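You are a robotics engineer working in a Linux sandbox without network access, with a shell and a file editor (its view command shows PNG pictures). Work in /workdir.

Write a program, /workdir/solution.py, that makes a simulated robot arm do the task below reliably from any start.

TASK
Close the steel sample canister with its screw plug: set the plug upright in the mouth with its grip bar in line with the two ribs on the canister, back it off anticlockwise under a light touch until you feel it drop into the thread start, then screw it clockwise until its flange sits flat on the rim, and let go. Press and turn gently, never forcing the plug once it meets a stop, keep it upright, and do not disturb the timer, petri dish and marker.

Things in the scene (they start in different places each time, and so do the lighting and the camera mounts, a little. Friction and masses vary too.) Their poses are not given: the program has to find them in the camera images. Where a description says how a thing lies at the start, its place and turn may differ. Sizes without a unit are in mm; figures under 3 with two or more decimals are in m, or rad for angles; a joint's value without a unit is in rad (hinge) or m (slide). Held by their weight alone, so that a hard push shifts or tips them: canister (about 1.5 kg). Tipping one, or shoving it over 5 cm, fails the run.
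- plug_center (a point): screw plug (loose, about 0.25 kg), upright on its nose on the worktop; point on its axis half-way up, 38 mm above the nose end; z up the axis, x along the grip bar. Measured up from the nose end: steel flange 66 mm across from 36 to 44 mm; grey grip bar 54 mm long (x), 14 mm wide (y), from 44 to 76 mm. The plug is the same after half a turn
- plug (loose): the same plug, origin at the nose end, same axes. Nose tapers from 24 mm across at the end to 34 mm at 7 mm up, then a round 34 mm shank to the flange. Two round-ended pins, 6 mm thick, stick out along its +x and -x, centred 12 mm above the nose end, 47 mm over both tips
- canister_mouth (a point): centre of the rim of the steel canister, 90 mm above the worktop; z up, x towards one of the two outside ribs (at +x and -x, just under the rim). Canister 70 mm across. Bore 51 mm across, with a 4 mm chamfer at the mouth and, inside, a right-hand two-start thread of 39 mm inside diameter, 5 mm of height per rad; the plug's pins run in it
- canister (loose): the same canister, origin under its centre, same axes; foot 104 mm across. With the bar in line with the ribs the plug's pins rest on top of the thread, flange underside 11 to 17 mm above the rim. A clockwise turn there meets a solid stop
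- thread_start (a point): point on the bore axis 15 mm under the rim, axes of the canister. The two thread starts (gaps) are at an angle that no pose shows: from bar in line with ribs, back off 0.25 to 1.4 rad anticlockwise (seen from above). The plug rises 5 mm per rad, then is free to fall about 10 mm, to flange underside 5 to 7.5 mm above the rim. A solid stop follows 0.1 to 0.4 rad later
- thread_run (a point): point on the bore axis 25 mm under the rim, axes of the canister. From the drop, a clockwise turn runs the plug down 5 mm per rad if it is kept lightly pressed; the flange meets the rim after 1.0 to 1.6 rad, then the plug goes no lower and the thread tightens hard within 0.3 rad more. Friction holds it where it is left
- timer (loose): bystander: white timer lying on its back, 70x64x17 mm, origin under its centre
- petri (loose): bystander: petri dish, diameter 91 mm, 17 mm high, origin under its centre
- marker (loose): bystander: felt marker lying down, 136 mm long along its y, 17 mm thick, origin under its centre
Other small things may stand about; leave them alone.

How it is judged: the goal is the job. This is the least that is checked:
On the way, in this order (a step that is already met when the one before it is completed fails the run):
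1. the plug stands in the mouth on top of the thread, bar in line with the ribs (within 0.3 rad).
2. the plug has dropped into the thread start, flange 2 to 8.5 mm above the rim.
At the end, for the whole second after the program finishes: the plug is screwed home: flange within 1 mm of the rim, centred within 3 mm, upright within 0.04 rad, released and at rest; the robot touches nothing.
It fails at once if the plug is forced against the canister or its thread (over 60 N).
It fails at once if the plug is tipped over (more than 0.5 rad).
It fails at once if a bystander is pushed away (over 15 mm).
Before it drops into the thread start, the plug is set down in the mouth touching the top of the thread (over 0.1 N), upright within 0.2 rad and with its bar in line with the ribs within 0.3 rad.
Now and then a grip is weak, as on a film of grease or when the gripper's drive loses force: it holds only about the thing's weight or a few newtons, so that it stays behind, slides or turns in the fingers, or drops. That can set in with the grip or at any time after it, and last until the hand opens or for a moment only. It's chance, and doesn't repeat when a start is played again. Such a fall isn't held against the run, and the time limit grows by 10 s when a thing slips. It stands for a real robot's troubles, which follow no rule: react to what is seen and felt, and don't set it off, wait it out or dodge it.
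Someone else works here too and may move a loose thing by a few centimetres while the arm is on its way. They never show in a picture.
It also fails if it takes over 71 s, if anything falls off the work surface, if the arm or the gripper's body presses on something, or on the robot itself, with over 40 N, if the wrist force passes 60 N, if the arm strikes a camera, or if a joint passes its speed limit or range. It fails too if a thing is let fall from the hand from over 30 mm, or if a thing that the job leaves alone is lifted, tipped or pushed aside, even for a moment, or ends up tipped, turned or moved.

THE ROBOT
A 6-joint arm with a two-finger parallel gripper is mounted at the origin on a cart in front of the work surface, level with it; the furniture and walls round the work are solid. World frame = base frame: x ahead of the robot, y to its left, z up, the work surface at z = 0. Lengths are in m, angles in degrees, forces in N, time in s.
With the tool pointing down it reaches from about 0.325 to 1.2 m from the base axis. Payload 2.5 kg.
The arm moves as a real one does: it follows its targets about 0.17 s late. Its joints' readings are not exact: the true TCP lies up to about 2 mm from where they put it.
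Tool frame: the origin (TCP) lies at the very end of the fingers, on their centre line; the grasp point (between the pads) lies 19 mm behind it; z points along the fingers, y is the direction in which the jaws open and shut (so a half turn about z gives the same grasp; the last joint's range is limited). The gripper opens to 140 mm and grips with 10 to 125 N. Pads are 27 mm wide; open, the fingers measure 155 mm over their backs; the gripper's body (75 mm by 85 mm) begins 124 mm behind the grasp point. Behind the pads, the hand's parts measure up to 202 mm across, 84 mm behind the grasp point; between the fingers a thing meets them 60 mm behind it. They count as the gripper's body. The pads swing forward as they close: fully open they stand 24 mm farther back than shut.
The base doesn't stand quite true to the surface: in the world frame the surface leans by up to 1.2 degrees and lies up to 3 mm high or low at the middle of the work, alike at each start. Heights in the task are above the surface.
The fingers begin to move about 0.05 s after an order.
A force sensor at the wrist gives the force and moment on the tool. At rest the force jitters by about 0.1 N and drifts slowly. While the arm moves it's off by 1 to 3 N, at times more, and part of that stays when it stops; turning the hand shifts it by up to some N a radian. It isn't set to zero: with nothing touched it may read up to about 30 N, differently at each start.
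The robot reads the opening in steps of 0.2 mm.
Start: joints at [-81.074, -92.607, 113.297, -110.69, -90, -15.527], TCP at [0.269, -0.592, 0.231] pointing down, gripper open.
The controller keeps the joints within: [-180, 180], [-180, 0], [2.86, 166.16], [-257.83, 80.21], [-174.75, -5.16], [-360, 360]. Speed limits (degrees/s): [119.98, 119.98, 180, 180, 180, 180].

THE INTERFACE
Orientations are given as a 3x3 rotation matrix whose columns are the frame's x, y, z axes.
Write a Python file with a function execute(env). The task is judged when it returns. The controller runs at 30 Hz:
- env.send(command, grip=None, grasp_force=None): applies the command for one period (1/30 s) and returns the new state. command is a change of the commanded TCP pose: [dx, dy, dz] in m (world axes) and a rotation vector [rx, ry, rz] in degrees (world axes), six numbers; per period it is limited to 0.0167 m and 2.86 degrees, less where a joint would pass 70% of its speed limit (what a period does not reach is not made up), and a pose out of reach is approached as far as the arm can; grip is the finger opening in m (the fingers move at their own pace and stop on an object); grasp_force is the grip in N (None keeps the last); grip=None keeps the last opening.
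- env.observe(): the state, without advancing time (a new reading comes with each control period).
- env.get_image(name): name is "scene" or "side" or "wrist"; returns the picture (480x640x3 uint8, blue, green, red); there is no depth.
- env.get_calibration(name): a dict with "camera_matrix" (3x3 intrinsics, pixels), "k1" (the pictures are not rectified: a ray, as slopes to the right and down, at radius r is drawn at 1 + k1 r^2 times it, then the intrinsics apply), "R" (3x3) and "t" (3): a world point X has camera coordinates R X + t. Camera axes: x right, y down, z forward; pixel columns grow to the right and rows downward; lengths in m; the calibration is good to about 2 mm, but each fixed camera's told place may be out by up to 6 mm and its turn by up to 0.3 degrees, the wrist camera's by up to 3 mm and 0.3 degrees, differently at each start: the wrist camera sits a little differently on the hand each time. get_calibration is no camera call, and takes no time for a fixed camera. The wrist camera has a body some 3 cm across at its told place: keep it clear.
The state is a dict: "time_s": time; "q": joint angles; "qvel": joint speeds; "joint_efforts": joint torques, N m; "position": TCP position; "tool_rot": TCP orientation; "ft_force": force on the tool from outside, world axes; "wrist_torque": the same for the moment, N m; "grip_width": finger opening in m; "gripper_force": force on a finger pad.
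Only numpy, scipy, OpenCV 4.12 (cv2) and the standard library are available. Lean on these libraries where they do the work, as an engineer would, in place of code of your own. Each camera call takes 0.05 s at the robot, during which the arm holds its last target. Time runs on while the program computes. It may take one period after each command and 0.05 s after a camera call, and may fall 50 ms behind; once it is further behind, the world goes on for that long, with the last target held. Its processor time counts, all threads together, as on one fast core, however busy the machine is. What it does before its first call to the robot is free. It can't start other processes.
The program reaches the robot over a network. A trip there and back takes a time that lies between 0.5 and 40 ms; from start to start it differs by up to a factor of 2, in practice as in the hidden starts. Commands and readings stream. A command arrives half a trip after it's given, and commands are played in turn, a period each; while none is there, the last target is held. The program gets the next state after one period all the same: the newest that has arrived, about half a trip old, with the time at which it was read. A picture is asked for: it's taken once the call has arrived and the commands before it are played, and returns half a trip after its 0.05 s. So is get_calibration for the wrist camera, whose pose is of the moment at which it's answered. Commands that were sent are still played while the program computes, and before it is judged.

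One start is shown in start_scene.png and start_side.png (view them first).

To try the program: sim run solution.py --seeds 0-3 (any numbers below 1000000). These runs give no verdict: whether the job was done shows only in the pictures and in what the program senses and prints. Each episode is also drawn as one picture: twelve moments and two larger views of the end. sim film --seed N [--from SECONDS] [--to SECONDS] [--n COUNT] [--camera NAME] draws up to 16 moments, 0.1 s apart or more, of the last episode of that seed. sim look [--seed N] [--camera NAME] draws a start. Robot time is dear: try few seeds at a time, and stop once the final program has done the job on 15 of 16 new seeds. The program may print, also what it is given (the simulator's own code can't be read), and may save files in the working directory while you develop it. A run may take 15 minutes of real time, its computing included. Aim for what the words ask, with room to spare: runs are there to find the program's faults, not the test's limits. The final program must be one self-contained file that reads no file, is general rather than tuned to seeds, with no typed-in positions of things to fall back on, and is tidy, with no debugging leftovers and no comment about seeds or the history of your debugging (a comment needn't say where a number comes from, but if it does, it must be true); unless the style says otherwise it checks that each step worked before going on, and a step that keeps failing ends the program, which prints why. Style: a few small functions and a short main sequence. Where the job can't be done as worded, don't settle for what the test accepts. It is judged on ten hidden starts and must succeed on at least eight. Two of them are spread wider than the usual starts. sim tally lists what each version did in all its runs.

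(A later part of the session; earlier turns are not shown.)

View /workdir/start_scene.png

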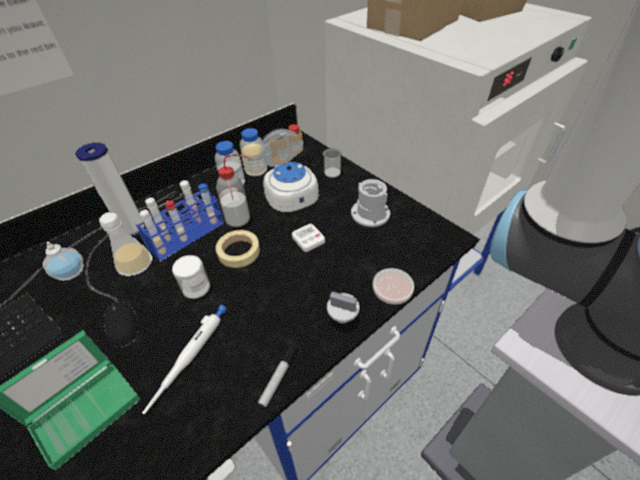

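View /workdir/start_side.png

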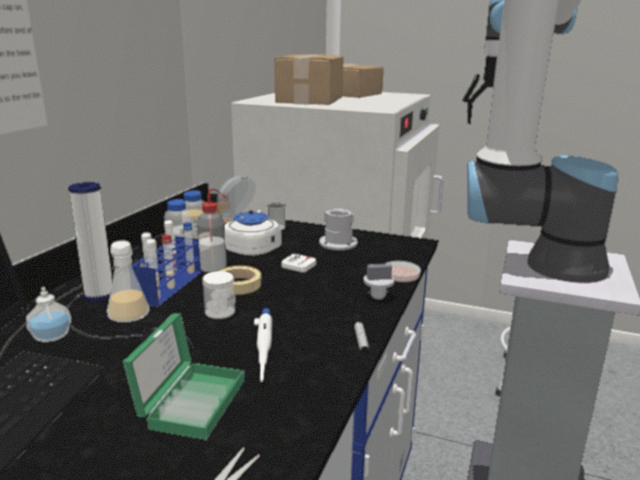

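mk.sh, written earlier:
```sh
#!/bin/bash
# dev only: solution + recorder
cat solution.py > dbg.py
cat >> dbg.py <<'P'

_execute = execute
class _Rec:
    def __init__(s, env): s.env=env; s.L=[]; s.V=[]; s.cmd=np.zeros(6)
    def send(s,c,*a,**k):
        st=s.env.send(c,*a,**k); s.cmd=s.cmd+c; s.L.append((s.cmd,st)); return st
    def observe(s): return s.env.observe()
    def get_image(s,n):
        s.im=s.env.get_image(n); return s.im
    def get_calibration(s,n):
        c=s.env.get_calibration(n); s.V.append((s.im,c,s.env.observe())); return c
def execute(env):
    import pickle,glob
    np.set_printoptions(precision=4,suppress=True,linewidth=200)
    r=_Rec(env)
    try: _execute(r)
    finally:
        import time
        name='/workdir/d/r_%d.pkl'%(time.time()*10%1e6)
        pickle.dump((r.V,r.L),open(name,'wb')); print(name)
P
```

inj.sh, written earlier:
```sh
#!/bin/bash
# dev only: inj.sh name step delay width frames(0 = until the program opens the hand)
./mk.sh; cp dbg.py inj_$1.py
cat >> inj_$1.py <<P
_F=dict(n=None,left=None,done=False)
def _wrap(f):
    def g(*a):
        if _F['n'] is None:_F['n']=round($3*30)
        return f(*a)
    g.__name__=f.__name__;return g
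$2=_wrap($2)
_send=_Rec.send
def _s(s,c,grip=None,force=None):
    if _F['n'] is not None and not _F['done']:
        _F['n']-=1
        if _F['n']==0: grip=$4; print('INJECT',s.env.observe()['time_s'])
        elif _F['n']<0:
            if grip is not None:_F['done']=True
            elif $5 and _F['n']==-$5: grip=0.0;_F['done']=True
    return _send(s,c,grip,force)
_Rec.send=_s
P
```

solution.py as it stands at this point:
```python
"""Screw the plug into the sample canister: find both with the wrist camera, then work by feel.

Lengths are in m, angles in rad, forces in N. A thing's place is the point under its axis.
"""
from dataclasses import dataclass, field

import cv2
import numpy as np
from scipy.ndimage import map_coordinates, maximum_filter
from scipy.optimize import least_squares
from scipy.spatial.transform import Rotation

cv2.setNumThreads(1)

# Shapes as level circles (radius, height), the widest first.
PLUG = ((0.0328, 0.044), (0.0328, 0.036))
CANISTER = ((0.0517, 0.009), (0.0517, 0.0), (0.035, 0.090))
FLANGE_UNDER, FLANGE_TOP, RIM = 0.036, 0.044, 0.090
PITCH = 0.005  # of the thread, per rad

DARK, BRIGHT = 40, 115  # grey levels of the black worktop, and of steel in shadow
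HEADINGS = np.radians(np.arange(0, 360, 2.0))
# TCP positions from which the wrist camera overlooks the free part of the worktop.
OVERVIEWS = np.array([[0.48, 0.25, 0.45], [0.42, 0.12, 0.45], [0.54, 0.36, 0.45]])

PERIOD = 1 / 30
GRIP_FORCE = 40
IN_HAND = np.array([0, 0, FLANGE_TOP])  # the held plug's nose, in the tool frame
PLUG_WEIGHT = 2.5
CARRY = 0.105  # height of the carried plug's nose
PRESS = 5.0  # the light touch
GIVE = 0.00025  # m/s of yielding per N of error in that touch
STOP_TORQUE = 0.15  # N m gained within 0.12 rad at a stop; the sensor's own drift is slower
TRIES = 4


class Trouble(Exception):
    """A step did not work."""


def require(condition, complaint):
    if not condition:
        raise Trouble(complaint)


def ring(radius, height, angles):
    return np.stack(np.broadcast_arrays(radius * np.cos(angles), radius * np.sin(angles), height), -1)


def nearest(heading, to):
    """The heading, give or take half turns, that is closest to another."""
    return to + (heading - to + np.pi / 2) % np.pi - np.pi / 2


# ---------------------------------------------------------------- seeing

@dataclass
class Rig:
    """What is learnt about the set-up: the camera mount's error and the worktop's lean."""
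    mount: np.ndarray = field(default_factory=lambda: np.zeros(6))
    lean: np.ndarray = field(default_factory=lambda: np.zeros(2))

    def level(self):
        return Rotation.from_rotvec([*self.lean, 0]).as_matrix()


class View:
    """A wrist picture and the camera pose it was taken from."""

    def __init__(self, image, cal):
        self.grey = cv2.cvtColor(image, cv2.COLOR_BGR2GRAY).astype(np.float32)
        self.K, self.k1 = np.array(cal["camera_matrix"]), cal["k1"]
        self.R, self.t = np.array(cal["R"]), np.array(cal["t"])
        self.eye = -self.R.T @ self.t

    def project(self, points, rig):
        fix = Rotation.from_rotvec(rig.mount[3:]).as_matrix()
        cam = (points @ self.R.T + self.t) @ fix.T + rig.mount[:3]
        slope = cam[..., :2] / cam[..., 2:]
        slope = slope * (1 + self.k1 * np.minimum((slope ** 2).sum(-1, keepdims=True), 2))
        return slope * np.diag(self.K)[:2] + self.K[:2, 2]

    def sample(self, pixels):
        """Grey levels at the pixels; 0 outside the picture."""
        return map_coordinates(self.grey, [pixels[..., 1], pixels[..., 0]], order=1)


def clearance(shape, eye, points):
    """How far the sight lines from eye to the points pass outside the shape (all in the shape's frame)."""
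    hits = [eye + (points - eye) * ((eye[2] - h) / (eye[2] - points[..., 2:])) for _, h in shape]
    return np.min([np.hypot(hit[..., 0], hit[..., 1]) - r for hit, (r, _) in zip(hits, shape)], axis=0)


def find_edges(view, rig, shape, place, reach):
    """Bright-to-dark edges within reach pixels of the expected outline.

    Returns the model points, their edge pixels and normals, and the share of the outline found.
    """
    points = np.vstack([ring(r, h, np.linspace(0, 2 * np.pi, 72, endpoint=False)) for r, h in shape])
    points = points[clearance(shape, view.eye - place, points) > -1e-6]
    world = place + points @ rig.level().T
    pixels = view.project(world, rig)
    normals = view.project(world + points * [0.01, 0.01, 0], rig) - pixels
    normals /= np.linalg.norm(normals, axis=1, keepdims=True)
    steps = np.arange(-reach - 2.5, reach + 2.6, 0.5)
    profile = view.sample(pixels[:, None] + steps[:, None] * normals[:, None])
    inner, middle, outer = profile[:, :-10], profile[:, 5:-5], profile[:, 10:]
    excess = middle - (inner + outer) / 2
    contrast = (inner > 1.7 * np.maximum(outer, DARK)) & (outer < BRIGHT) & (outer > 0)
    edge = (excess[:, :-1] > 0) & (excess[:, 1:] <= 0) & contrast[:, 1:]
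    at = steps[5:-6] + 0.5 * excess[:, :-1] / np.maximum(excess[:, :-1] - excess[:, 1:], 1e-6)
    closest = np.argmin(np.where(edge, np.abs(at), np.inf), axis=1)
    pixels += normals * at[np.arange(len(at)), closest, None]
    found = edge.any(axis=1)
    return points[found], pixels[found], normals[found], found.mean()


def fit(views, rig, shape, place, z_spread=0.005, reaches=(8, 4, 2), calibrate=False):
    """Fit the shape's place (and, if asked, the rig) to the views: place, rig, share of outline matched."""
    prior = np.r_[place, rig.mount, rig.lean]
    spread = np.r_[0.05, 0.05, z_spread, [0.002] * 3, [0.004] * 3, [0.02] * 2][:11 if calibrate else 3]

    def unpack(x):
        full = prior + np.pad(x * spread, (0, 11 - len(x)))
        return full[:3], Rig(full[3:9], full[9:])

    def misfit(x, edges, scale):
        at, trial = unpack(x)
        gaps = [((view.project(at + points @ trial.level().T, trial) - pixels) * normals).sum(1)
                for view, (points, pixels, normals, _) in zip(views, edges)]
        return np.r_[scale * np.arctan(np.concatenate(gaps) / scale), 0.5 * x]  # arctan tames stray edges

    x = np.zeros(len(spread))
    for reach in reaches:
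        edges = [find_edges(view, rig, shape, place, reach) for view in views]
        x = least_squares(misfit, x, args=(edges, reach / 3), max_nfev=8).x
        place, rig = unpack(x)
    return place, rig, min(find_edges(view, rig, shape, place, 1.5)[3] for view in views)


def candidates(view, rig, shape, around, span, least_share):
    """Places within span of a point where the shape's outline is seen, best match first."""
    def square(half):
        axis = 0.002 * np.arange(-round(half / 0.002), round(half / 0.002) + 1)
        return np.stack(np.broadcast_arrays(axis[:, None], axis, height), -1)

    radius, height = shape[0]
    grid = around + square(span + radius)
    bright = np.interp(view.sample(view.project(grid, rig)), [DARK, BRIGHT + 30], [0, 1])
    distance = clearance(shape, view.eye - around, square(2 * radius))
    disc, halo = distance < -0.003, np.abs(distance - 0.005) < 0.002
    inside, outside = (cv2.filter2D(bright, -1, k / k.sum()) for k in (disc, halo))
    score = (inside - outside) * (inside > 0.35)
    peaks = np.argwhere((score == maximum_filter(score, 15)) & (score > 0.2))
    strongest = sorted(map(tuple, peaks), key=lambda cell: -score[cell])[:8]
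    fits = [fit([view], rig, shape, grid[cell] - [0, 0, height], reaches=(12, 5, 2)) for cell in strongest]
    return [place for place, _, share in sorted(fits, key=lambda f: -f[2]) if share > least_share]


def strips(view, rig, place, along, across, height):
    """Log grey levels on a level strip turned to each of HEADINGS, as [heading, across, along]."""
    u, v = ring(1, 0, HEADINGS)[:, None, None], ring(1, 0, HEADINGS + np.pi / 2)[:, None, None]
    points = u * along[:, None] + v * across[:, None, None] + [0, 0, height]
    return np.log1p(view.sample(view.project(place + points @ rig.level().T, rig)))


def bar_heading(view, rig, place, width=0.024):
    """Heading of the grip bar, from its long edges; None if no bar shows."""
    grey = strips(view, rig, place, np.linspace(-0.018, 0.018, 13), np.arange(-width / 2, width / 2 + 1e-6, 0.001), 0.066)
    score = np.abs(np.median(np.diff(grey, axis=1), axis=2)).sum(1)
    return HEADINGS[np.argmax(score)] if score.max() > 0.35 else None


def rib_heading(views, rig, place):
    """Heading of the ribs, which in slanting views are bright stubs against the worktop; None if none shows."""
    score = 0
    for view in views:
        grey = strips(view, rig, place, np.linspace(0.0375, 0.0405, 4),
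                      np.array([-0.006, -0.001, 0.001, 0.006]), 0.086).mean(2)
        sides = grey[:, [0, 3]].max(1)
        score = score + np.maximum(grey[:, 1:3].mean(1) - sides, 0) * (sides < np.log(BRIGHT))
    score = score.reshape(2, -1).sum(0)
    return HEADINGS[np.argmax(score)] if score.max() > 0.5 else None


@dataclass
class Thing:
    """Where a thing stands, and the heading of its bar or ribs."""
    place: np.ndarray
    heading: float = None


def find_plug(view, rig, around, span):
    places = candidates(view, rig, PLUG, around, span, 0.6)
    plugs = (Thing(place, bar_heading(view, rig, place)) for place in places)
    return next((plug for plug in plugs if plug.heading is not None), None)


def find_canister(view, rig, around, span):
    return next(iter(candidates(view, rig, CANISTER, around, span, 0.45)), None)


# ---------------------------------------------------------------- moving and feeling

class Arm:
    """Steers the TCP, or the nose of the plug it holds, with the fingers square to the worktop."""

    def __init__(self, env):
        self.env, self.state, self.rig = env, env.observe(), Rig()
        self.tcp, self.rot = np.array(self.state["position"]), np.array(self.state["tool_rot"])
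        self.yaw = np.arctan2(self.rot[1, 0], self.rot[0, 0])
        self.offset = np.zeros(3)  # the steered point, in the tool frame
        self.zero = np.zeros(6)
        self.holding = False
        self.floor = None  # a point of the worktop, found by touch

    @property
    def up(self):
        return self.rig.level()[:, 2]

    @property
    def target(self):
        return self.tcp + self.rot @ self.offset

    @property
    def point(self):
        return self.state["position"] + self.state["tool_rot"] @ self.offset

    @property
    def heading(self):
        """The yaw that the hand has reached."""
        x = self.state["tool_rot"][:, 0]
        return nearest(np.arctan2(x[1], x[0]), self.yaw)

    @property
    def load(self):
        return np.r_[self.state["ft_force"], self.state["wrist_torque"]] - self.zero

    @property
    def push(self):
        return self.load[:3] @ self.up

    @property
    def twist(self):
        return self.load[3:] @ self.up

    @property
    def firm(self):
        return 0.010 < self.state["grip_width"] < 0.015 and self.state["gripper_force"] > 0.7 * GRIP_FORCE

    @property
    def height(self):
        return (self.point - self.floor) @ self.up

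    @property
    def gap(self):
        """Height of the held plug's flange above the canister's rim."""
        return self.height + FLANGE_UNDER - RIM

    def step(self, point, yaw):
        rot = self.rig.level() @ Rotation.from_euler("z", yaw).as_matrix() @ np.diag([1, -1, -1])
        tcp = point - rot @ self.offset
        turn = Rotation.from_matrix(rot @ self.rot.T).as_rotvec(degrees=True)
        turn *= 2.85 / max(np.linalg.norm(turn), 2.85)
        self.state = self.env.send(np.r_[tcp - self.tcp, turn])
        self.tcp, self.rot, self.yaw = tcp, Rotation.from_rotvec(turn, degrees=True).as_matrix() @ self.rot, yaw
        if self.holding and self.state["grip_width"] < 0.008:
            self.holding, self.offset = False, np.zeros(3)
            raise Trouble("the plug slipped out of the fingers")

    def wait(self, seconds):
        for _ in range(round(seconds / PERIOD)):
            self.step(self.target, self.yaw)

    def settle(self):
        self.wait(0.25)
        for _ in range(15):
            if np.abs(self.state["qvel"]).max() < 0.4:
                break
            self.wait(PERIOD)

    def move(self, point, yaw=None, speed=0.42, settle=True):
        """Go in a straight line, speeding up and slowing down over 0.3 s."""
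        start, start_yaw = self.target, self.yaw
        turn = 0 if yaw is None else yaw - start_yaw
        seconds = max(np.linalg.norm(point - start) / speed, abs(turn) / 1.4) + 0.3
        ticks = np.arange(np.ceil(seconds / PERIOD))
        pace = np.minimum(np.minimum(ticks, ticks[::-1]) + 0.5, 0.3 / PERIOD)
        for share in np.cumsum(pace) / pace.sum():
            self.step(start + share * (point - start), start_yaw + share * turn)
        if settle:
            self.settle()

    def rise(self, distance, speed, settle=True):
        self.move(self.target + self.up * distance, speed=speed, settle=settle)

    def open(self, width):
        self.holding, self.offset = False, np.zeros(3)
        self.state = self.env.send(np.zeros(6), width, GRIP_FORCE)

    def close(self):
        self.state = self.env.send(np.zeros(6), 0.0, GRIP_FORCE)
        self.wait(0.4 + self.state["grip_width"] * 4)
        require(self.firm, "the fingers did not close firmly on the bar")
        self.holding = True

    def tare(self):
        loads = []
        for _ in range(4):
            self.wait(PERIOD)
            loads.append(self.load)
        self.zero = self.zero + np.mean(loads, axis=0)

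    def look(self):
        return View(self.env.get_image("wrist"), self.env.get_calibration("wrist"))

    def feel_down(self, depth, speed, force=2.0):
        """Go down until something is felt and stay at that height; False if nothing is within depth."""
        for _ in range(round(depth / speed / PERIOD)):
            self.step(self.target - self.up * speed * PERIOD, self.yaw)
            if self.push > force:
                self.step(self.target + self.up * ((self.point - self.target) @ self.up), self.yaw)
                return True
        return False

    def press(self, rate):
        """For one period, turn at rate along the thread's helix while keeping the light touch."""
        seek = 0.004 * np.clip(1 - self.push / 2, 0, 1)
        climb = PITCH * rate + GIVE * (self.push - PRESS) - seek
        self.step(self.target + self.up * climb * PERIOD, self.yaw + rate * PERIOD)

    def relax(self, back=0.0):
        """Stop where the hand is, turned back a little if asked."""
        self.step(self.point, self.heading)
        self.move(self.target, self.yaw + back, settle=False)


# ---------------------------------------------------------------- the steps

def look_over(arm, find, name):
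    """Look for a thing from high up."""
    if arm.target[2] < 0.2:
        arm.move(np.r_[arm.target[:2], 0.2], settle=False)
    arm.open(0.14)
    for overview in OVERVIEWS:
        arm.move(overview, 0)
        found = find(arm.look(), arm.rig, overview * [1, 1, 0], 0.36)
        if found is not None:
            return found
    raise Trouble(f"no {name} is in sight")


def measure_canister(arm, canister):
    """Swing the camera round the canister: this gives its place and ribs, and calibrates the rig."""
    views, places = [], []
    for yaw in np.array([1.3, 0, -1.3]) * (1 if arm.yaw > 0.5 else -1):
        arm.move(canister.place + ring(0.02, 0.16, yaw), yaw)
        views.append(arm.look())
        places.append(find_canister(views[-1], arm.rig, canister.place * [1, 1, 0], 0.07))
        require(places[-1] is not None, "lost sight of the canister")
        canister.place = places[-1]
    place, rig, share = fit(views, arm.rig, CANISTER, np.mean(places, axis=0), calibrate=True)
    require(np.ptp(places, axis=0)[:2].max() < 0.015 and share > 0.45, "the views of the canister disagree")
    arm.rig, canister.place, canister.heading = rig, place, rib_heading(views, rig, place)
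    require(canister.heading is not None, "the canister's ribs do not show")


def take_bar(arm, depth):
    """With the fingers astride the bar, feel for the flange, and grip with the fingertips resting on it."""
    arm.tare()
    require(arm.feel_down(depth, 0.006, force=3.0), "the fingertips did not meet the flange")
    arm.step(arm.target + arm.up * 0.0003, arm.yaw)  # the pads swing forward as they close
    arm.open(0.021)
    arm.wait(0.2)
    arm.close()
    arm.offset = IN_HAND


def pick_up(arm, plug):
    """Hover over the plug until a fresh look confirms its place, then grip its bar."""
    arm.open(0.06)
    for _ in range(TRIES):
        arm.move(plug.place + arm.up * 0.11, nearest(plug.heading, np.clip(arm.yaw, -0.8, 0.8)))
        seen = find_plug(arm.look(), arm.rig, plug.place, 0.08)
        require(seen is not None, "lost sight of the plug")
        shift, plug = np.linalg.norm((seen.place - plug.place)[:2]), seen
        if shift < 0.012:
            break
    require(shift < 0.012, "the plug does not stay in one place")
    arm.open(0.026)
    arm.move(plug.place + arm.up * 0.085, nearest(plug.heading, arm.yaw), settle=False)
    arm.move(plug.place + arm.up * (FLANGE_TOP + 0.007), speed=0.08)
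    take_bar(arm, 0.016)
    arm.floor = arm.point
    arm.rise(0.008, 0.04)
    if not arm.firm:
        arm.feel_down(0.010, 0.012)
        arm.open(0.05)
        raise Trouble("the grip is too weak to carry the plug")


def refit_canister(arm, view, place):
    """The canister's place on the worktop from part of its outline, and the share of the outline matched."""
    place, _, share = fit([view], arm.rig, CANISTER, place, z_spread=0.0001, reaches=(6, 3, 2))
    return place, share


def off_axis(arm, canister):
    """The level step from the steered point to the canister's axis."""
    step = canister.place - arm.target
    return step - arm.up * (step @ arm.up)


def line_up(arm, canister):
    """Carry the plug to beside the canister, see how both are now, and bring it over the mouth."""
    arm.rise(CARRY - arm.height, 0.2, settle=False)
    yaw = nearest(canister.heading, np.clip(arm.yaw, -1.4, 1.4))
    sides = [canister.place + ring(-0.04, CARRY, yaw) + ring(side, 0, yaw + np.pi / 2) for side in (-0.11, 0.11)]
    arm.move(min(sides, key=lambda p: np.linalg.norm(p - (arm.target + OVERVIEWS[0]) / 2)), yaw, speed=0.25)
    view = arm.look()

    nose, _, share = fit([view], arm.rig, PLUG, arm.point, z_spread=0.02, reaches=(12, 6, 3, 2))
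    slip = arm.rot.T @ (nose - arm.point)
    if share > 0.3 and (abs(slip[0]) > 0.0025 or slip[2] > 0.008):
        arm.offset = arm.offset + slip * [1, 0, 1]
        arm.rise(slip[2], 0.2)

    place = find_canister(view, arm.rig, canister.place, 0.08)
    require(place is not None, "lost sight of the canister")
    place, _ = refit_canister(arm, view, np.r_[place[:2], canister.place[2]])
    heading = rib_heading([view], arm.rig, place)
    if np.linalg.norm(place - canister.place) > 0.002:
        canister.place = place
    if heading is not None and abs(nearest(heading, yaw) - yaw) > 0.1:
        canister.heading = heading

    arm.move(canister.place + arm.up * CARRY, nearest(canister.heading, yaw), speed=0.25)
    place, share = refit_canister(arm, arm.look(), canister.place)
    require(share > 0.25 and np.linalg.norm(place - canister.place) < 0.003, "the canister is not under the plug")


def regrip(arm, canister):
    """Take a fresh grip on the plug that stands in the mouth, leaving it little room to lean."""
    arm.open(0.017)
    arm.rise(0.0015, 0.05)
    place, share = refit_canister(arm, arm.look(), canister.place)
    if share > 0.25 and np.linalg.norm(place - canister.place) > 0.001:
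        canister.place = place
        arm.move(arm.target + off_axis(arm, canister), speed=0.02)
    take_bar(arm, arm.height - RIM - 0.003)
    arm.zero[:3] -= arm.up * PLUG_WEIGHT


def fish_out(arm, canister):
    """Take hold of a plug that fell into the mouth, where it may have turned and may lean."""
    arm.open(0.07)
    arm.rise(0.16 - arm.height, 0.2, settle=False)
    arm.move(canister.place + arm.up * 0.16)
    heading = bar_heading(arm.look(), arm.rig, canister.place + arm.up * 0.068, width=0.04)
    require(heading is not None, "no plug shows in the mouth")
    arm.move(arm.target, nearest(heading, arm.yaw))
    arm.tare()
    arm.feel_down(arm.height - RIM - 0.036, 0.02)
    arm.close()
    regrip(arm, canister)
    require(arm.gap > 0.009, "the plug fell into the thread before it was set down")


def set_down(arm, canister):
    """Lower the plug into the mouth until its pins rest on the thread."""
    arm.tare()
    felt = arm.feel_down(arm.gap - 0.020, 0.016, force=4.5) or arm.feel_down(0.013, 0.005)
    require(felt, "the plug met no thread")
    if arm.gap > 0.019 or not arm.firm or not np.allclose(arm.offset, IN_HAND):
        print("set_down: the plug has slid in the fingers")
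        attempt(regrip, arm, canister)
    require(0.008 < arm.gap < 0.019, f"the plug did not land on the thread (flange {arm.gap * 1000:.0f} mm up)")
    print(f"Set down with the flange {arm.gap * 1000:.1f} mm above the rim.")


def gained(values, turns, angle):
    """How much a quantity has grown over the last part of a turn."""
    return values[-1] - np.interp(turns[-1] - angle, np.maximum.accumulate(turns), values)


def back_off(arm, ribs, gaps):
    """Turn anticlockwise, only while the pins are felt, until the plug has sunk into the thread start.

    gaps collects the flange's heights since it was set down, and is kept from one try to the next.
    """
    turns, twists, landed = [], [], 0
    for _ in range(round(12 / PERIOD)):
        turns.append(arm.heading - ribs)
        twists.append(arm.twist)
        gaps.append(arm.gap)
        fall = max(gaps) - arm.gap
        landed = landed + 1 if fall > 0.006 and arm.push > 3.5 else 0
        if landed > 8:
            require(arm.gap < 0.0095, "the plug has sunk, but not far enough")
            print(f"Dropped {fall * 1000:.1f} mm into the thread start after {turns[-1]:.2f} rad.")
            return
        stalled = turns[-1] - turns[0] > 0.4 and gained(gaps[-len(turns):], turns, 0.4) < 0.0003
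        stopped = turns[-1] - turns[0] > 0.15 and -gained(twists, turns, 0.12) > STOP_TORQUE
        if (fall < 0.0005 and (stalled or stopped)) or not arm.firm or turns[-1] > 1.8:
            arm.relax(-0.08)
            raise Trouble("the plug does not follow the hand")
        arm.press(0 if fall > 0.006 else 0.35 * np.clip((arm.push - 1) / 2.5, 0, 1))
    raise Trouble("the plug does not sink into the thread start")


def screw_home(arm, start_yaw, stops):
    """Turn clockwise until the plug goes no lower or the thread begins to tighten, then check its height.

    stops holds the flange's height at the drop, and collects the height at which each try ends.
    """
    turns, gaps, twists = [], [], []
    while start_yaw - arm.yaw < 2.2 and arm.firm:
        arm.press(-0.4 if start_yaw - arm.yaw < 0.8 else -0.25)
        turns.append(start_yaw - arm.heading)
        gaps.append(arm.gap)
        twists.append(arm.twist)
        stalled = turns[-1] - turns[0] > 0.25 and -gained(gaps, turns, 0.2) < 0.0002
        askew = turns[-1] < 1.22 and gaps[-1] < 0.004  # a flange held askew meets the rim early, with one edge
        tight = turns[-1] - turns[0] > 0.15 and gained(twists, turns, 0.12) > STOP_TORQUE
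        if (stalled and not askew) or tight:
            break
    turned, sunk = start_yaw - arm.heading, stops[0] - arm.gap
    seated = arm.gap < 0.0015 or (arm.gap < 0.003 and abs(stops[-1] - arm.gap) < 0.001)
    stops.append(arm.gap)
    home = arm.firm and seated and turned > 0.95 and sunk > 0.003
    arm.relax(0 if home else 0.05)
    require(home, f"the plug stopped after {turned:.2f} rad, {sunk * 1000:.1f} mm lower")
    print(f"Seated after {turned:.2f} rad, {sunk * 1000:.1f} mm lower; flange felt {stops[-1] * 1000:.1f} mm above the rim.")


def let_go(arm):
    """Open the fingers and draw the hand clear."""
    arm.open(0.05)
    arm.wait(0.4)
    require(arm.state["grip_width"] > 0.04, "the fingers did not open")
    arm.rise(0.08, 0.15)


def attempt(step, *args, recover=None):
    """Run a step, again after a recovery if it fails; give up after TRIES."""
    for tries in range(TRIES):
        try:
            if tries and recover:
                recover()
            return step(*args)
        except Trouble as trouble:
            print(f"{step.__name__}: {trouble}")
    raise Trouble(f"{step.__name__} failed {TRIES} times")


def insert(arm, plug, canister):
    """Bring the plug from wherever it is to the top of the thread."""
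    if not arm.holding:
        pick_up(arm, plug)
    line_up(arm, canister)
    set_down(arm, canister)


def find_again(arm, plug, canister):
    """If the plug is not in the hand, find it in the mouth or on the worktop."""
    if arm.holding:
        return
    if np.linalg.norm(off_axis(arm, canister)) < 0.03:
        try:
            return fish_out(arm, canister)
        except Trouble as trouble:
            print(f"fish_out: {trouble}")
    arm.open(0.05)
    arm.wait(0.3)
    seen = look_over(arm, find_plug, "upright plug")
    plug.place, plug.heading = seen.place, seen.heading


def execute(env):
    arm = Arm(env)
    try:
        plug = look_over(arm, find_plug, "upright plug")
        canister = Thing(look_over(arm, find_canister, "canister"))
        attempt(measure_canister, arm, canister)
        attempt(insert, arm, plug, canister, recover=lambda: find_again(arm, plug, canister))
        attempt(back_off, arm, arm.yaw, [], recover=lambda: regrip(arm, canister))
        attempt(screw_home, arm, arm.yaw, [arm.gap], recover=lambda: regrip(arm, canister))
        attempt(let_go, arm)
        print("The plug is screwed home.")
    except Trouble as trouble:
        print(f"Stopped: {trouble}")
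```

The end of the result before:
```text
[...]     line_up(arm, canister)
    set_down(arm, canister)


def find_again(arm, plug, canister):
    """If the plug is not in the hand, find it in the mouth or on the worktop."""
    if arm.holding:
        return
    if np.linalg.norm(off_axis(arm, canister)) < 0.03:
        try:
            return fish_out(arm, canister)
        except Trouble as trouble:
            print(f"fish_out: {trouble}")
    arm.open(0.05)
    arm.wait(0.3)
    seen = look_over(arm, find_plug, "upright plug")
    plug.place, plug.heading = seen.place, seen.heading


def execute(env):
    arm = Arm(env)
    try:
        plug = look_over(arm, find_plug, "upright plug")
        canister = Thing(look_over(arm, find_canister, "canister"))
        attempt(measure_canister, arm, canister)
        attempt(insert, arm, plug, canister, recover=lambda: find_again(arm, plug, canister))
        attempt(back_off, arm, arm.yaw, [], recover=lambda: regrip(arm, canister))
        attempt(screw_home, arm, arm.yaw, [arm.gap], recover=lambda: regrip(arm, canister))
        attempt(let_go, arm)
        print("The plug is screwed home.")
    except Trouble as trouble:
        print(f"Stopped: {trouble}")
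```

```bash
cd /workdir; python3 - <<'E'
s=open('solution.py').read()
def rep(a,b):
    global s
    assert a in s,a
    s=s.replace(a,b)
def cut(a,b,new):
    global s
    i=s.index(a);j=s.index(b,i);s=s[:i]+new+s[j:]
cut("def back_off","def screw_home",'''def back_off(arm, ribs):
    """Turn anticlockwise, only while the pins are felt, until the plug has sunk into the thread start."""
    turns, gaps, twists, landed = [], [], [], 0
    for _ in range(round(12 / PERIOD)):
        turns.append(arm.heading - ribs)
        gaps.append(arm.gap)
        twists.append(arm.twist)
        fall = max(gaps) - arm.gap
        sunk = fall > 0.006 or arm.gap < 0.0085
        landed = landed + 1 if sunk and arm.push > 3.5 else 0
        if landed > 8:
            require(arm.gap < 0.0095, "the plug has sunk, but not far enough")
            print(f"In the thread start after {turns[-1]:.2f} rad, with the flange {arm.gap * 1000:.1f} mm up.")
            return
        stalled = turns[-1] - turns[0] > 0.4 and gained(gaps, turns, 0.4) < 0.0003
        stopped = turns[-1] - turns[0] > 0.15 and -gained(twists, turns, 0.12) > STOP_TORQUE
        if (fall < 0.0005 and (stalled or stopped)) or not arm.firm or turns[-1] > 1.8:
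            arm.relax(-0.08)
            raise Trouble("the plug does not follow the hand")
        arm.press(0 if sunk else 0.35 * np.clip((arm.push - 1) / 2.5, 0, 1))
    raise Trouble("the plug does not sink into the thread start")


''')
rep("attempt(back_off, arm, arm.yaw, [],","attempt(back_off, arm, arm.yaw,")
rep("""    grey = strips(view, rig, place, np.linspace(-0.018, 0.018, 13), np.arange(-width / 2, width / 2 + 1e-6, 0.001), 0.066)
""","""    across = np.linspace(-width / 2, width / 2, round(width / 0.001) + 1)
    grey = strips(view, rig, place, np.linspace(-0.018, 0.018, 13), across, 0.066)
""")
rep("""Seated after {turned:.2f} rad, {sunk * 1000:.1f} mm lower; flange felt {stops[-1] * 1000:.1f} mm above the rim.""","""Seated after {turned:.2f} rad, {sunk * 1000:.1f} mm lower, with the flange {stops[-1] * 1000:.1f} mm up.""")
open('solution.py','w').write(s)
E
sim run solution.py --seeds 100-115 | grep -v printed | sed 's/(forces smoothed.*limit)//'
```

```text
seed 100: ran (37.92 s, 0.57 s of it while the program computed)
  peaks : {'wrist_N': 10.82, 'joint_speed': 0.64}
    Set down with the flange 12.2 mm above the rim.
    In the thread start after 1.22 rad, with the flange 6.0 mm up.
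    Seated after 1.24 rad, 5.2 mm lower, with the flange 0.7 mm up.
    The plug is screwed home.
seed 101: ran (35.21 s, 0.42 s of it while the program computed)
  peaks : {'wrist_N': 8.5, 'joint_speed': 0.5}
    Set down with the flange 14.9 mm above the rim.
    In the thread start after 0.63 rad, with the flange 5.8 mm up.
    Seated after 1.26 rad, 5.3 mm lower, with the flange 0.4 mm up.
    The plug is screwed home.
seed 102: ran (36.95 s, 0.43 s of it while the program computed)
  peaks : {'wrist_N': 10.9, 'joint_speed': 0.5}; upsets: ['plug was moved 26 mm at 7.9 s']
    Set down with the flange 12.8 mm above the rim.
    In the thread start after 0.99 rad, with the flange 5.4 mm up.
    Seated after 1.23 rad, 5.2 mm lower, with the flange 0.2 mm up.
    The plug is screwed home.
seed 103: ran (37.38 s, 0.67 s of it while the program computed)
  peaks : {'wrist_N': 14.84, 'joint_speed': 0.6}; upsets: ['plug was moved 18 mm at 5.3 s']
    Set down with the flange 12.0 mm above the rim.
    In the thread start after 1.14 rad, with the flange 5.4 mm up.
    Seated after 1.24 rad, 5.3 mm lower, with the flange 0.1 mm up.
    The plug is screwed home.
seed 104: ran (35.95 s, 0.41 s of it while the program computed)
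  peaks : {'wrist_N': 12.11, 'joint_speed': 0.5}
    Set down with the flange 14.5 mm above the rim.
    In the thread start after 0.70 rad, with the flange 5.7 mm up.
    Seated after 1.27 rad, 5.4 mm lower, with the flange 0.3 mm up.
    The plug is screwed home.
seed 105: ran (37.44 s, 0.57 s of it while the program computed)
  peaks : {'wrist_N': 13.02, 'joint_speed': 0.57}; upsets: ['plug was moved 29 mm at 10.4 s']
    Set down with the flange 14.3 mm above the rim.
    In the thread start after 0.74 rad, with the flange 5.7 mm up.
    Seated after 1.26 rad, 5.4 mm lower, with the flange 0.3 mm up.
    The plug is screwed home.
seed 106: ran (46.84 s, 0.72 s of it while the program computed)
  peaks : {'wrist_N': 11.71, 'joint_speed': 0.5}
    insert: the fingers did not close firmly on the bar
    Set down with the flange 11.8 mm above the rim.
    In the thread start after 1.23 rad, with the flange 5.6 mm up.
    Seated after 1.28 rad, 5.4 mm lower, with the flange 0.2 mm up.
    The plug is screwed home.
seed 107: ran (35.96 s, 0.4 s of it while the program computed)
  peaks : {'wrist_N': 10.25, 'joint_speed': 0.64}
    Set down with the flange 14.1 mm above the rim.
    In the thread start after 0.80 rad, with the flange 5.7 mm up.
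    Seated after 1.25 rad, 5.3 mm lower, with the flange 0.4 mm up.
    The plug is screwed home.
seed 108: ran (36.73 s, 0.38 s of it while the program computed)
  peaks : {'wrist_N': 10.66, 'joint_speed': 0.5}; upsets: ['plug was moved 27 mm at 10.3 s']
    Set down with the flange 14.7 mm above the rim.
    In the thread start after 0.59 rad, with the flange 5.3 mm up.
    Seated after 1.22 rad, 5.1 mm lower, with the flange 0.1 mm up.
    The plug is screwed home.
seed 109: ran (36.18 s, 0.38 s of it while the program computed)
  peaks : {'wrist_N': 9.86, 'joint_speed': 0.54}
    Set down with the flange 13.1 mm above the rim.
    In the thread start after 0.92 rad, with the flange 5.4 mm up.
    Seated after 1.27 rad, 5.3 mm lower, with the flange 0.1 mm up.
    The plug is screwed home.
seed 110: ran (45.52 s, 0.68 s of it while the program computed)
  peaks : {'wrist_N': 9.65, 'joint_speed': 0.5}
    insert: the plug slipped out of the fingers
    Set down with the flange 15.1 mm above the rim.
    In the thread start after 0.61 rad, with the flange 5.8 mm up.
    Seated after 1.27 rad, 5.4 mm lower, with the flange 0.4 mm up.
    The plug is screwed home.
seed 111: ran (37.09 s, 0.44 s of it while the program computed)
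  peaks : {'wrist_N': 11.1, 'joint_speed': 0.62}
    Set down with the flange 13.1 mm above the rim.
    In the thread start after 1.04 rad, with the flange 5.9 mm up.
    Seated after 1.25 rad, 5.3 mm lower, with the flange 0.6 mm up.
    The plug is screwed home.
seed 112: ran (44.4 s, 0.66 s of it while the program computed)
  peaks : {'wrist_N': 12.74, 'joint_speed': 0.59}
    insert: the fingers did not close firmly on the bar
    Set down with the flange 16.0 mm above the rim.
    In the thread start after 0.44 rad, with the flange 5.9 mm up.
    Seated after 1.27 rad, 5.4 mm lower, with the flange 0.5 mm up.
    The plug is screwed home.
seed 113: ran (36.54 s, 0.41 s of it while the program computed)
  peaks : {'wrist_N': 10.63, 'joint_speed': 0.54}
    Set down with the flange 14.1 mm above the rim.
    In the thread start after 0.76 rad, with the flange 5.6 mm up.
    Seated after 1.26 rad, 5.4 mm lower, with the flange 0.2 mm up.
    The plug is screwed home.
seed 114: ran (35.73 s, 0.45 s of it while the program computed)
  peaks : {'wrist_N': 10.94, 'joint_speed': 0.56}
    Set down with the flange 13.6 mm above the rim.
    In the thread start after 0.91 rad, with the flange 5.8 mm up.
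    Seated after 1.25 rad, 5.3 mm lower, with the flange 0.6 mm up.
    The plug is screwed home.
seed 115: ran (33.37 s, 0.46 s of it while the program computed)
  peaks : {'wrist_N': 11.39, 'joint_speed': 0.64}
    Set down with the flange 15.9 mm above the rim.
    In the thread start after 0.41 rad, with the flange 5.5 mm up.
    Seated after 1.26 rad, 5.3 mm lower, with the flange 0.2 mm up.
    The plug is screwed home.
seed 100 drawn, picture: /workdir/pics/film_47_100.png
seed 101 drawn, picture: /workdir/pics/film_47_101.png
seed 102 drawn, picture: /workdir/pics/film_47_102.png
seed 103 drawn, picture: /workdir/pics/film_47_103.png
seed 104 drawn, picture: /workdir/pics/film_47_104.png
seed 105 drawn, picture: /workdir/pics/film_47_105.png
seed 106 drawn, picture: /workdir/pics/film_47_106.png
seed 107 drawn, picture: /workdir/pics/film_47_107.png
seed 108 drawn, picture: /workdir/pics/film_47_108.png
seed 109 drawn, picture: /workdir/pics/film_47_109.png
seed 110 drawn, picture: /workdir/pics/film_47_110.png
seed 111 drawn, picture: /workdir/pics/film_47_111.png
seed 112 drawn, picture: /workdir/pics/film_47_112.png
seed 113 drawn, picture: /workdir/pics/film_47_113.png
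seed 114 drawn, picture: /workdir/pics/film_47_114.png
seed 115 drawn, picture: /workdir/pics/film_47_115.png
16 run
```

```bash
cd /workdir; python3 -c "
import cv2,numpy as np
I=[]
for s in range(100,116):
    f=cv2.imread(f'pics/film_47_{s}.png');a=f[675+120:675+320,200:400];b=f[675+120:675+320,780:1000]
    I.append(cv2.putText(cv2.convertScaleAbs(np.hstack([a,b]),alpha=1.4),str(s),(3,18),0,.6,(0,255,255),2))
cv2.imwrite('m.png',cv2.resize(np.vstack([np.hstack(I[i:i+4]) for i in range(0,16,4)]),None,fx=1.15,fy=1.15,interpolation=cv2.INTER_CUBIC))"; sim film --seed 110 --from 14.5 --to 19 --n 12 --camera side; sim tally solution.py; awk 'length>120' solution.py; wc -l solution.py
```

View /workdir/m.png

```text
picture: /workdir/pics/part_3_110.png
versions 1-7: 20 runs
version 8, inj_b.py: 1 runs, on seeds 21; peak wrist force 13 N, highest fall 27 mm, largest shift of a thing to be left alone 0 mm
version 9, inj_c.py: 1 runs, on seeds 22; peak wrist force 10 N, highest fall 0 mm, largest shift of a thing to be left alone 0 mm
version 10, inj_d.py: 1 runs, on seeds 23; peak wrist force 16 N, highest fall 0 mm, largest shift of a thing to be left alone 0 mm
version 11, inj_a.py: 1 runs, on seeds 20; peak wrist force 13 N, highest fall 6 mm, largest shift of a thing to be left alone 0 mm
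version 12, inj_b.py: 1 runs, on seeds 21; peak wrist force 21 N, highest fall 22 mm, largest shift of a thing to be left alone 0 mm
version 13, inj_c.py: 1 runs, on seeds 22; peak wrist force 8 N, highest fall 0 mm, largest shift of a thing to be left alone 0 mm
version 14, inj_b.py: 1 runs, on seeds 21; peak wrist force 10 N, highest fall 27 mm, largest shift of a thing to be left alone 0 mm
version 15, inj_e.py: 1 runs, on seeds 24; peak wrist force 11 N, highest fall 13 mm, largest shift of a thing to be left alone 0 mm
version 16, inj_f.py: 1 runs, on seeds 27; peak wrist force 10 N, highest fall 0 mm, largest shift of a thing to be left alone 0 mm
version 17, inj_f.py: 1 runs, on seeds 27; peak wrist force 11 N, highest fall 0 mm, largest shift of a thing to be left alone 0 mm
version 18, inj_g.py: 1 runs, on seeds 28; peak wrist force 11 N, highest fall 0 mm, largest shift of a thing to be left alone 0 mm
version 19, solution.py as it stands: 16 runs, on seeds 100-115; peak wrist force 15 N, highest fall 46 mm, largest shift of a thing to be left alone 0 mm
590 solution.py
```

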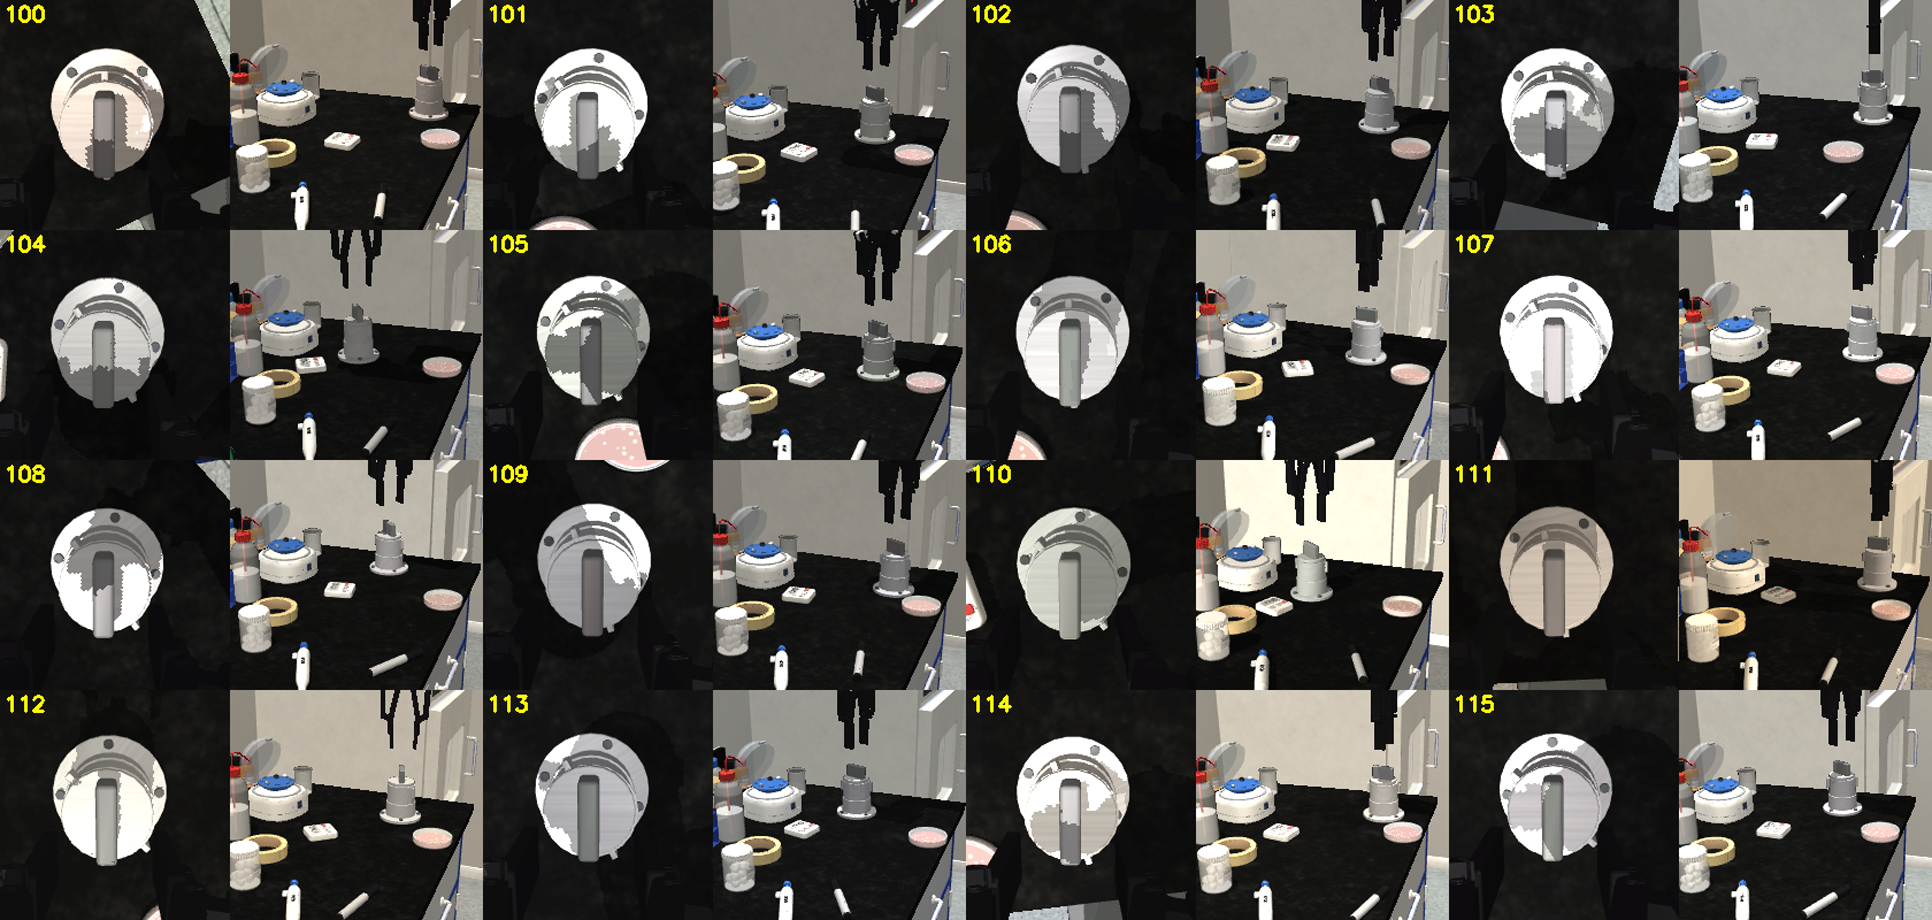

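View /workdir/pics/part_3_110.png

```bash
cd /workdir; rm -rf dbg.py inj_*.py inj.sh mk.sh probe*.py t[1-4].py vis.py mot.py tri.py ortho.py show.py log.py m.png d __pycache__; ls; grep -n "seed\|open(\"\|pickle" solution.py
```

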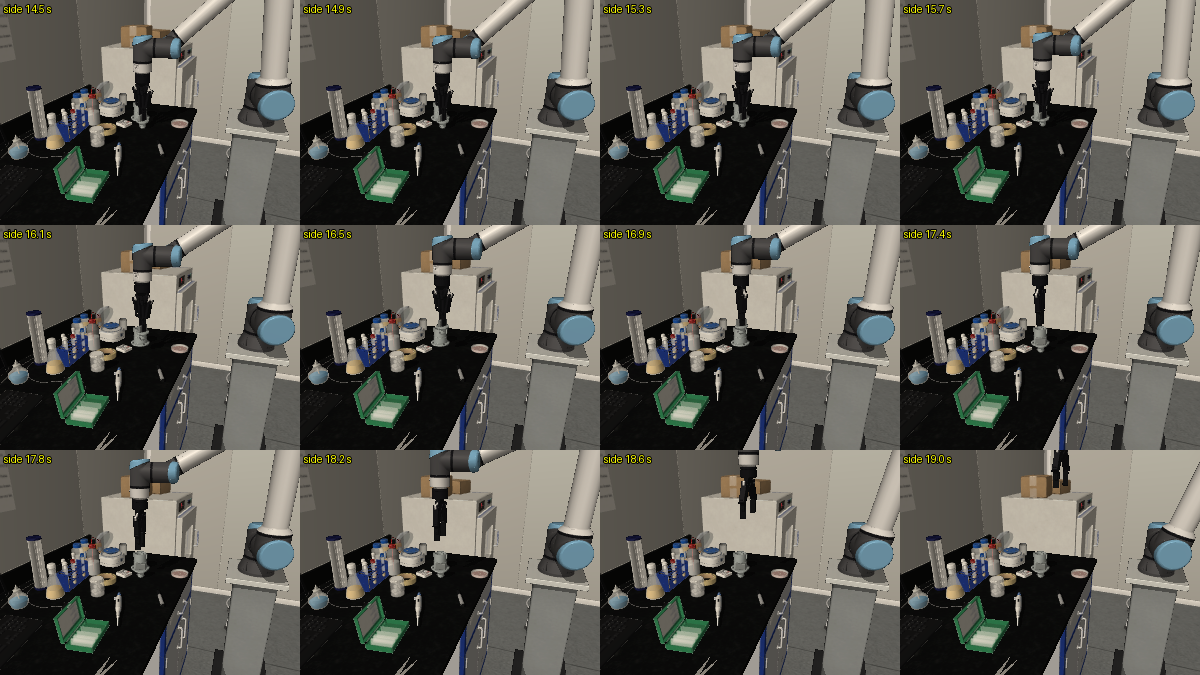

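```text
pics
solution.py
start_scene.png
start_side.png
```

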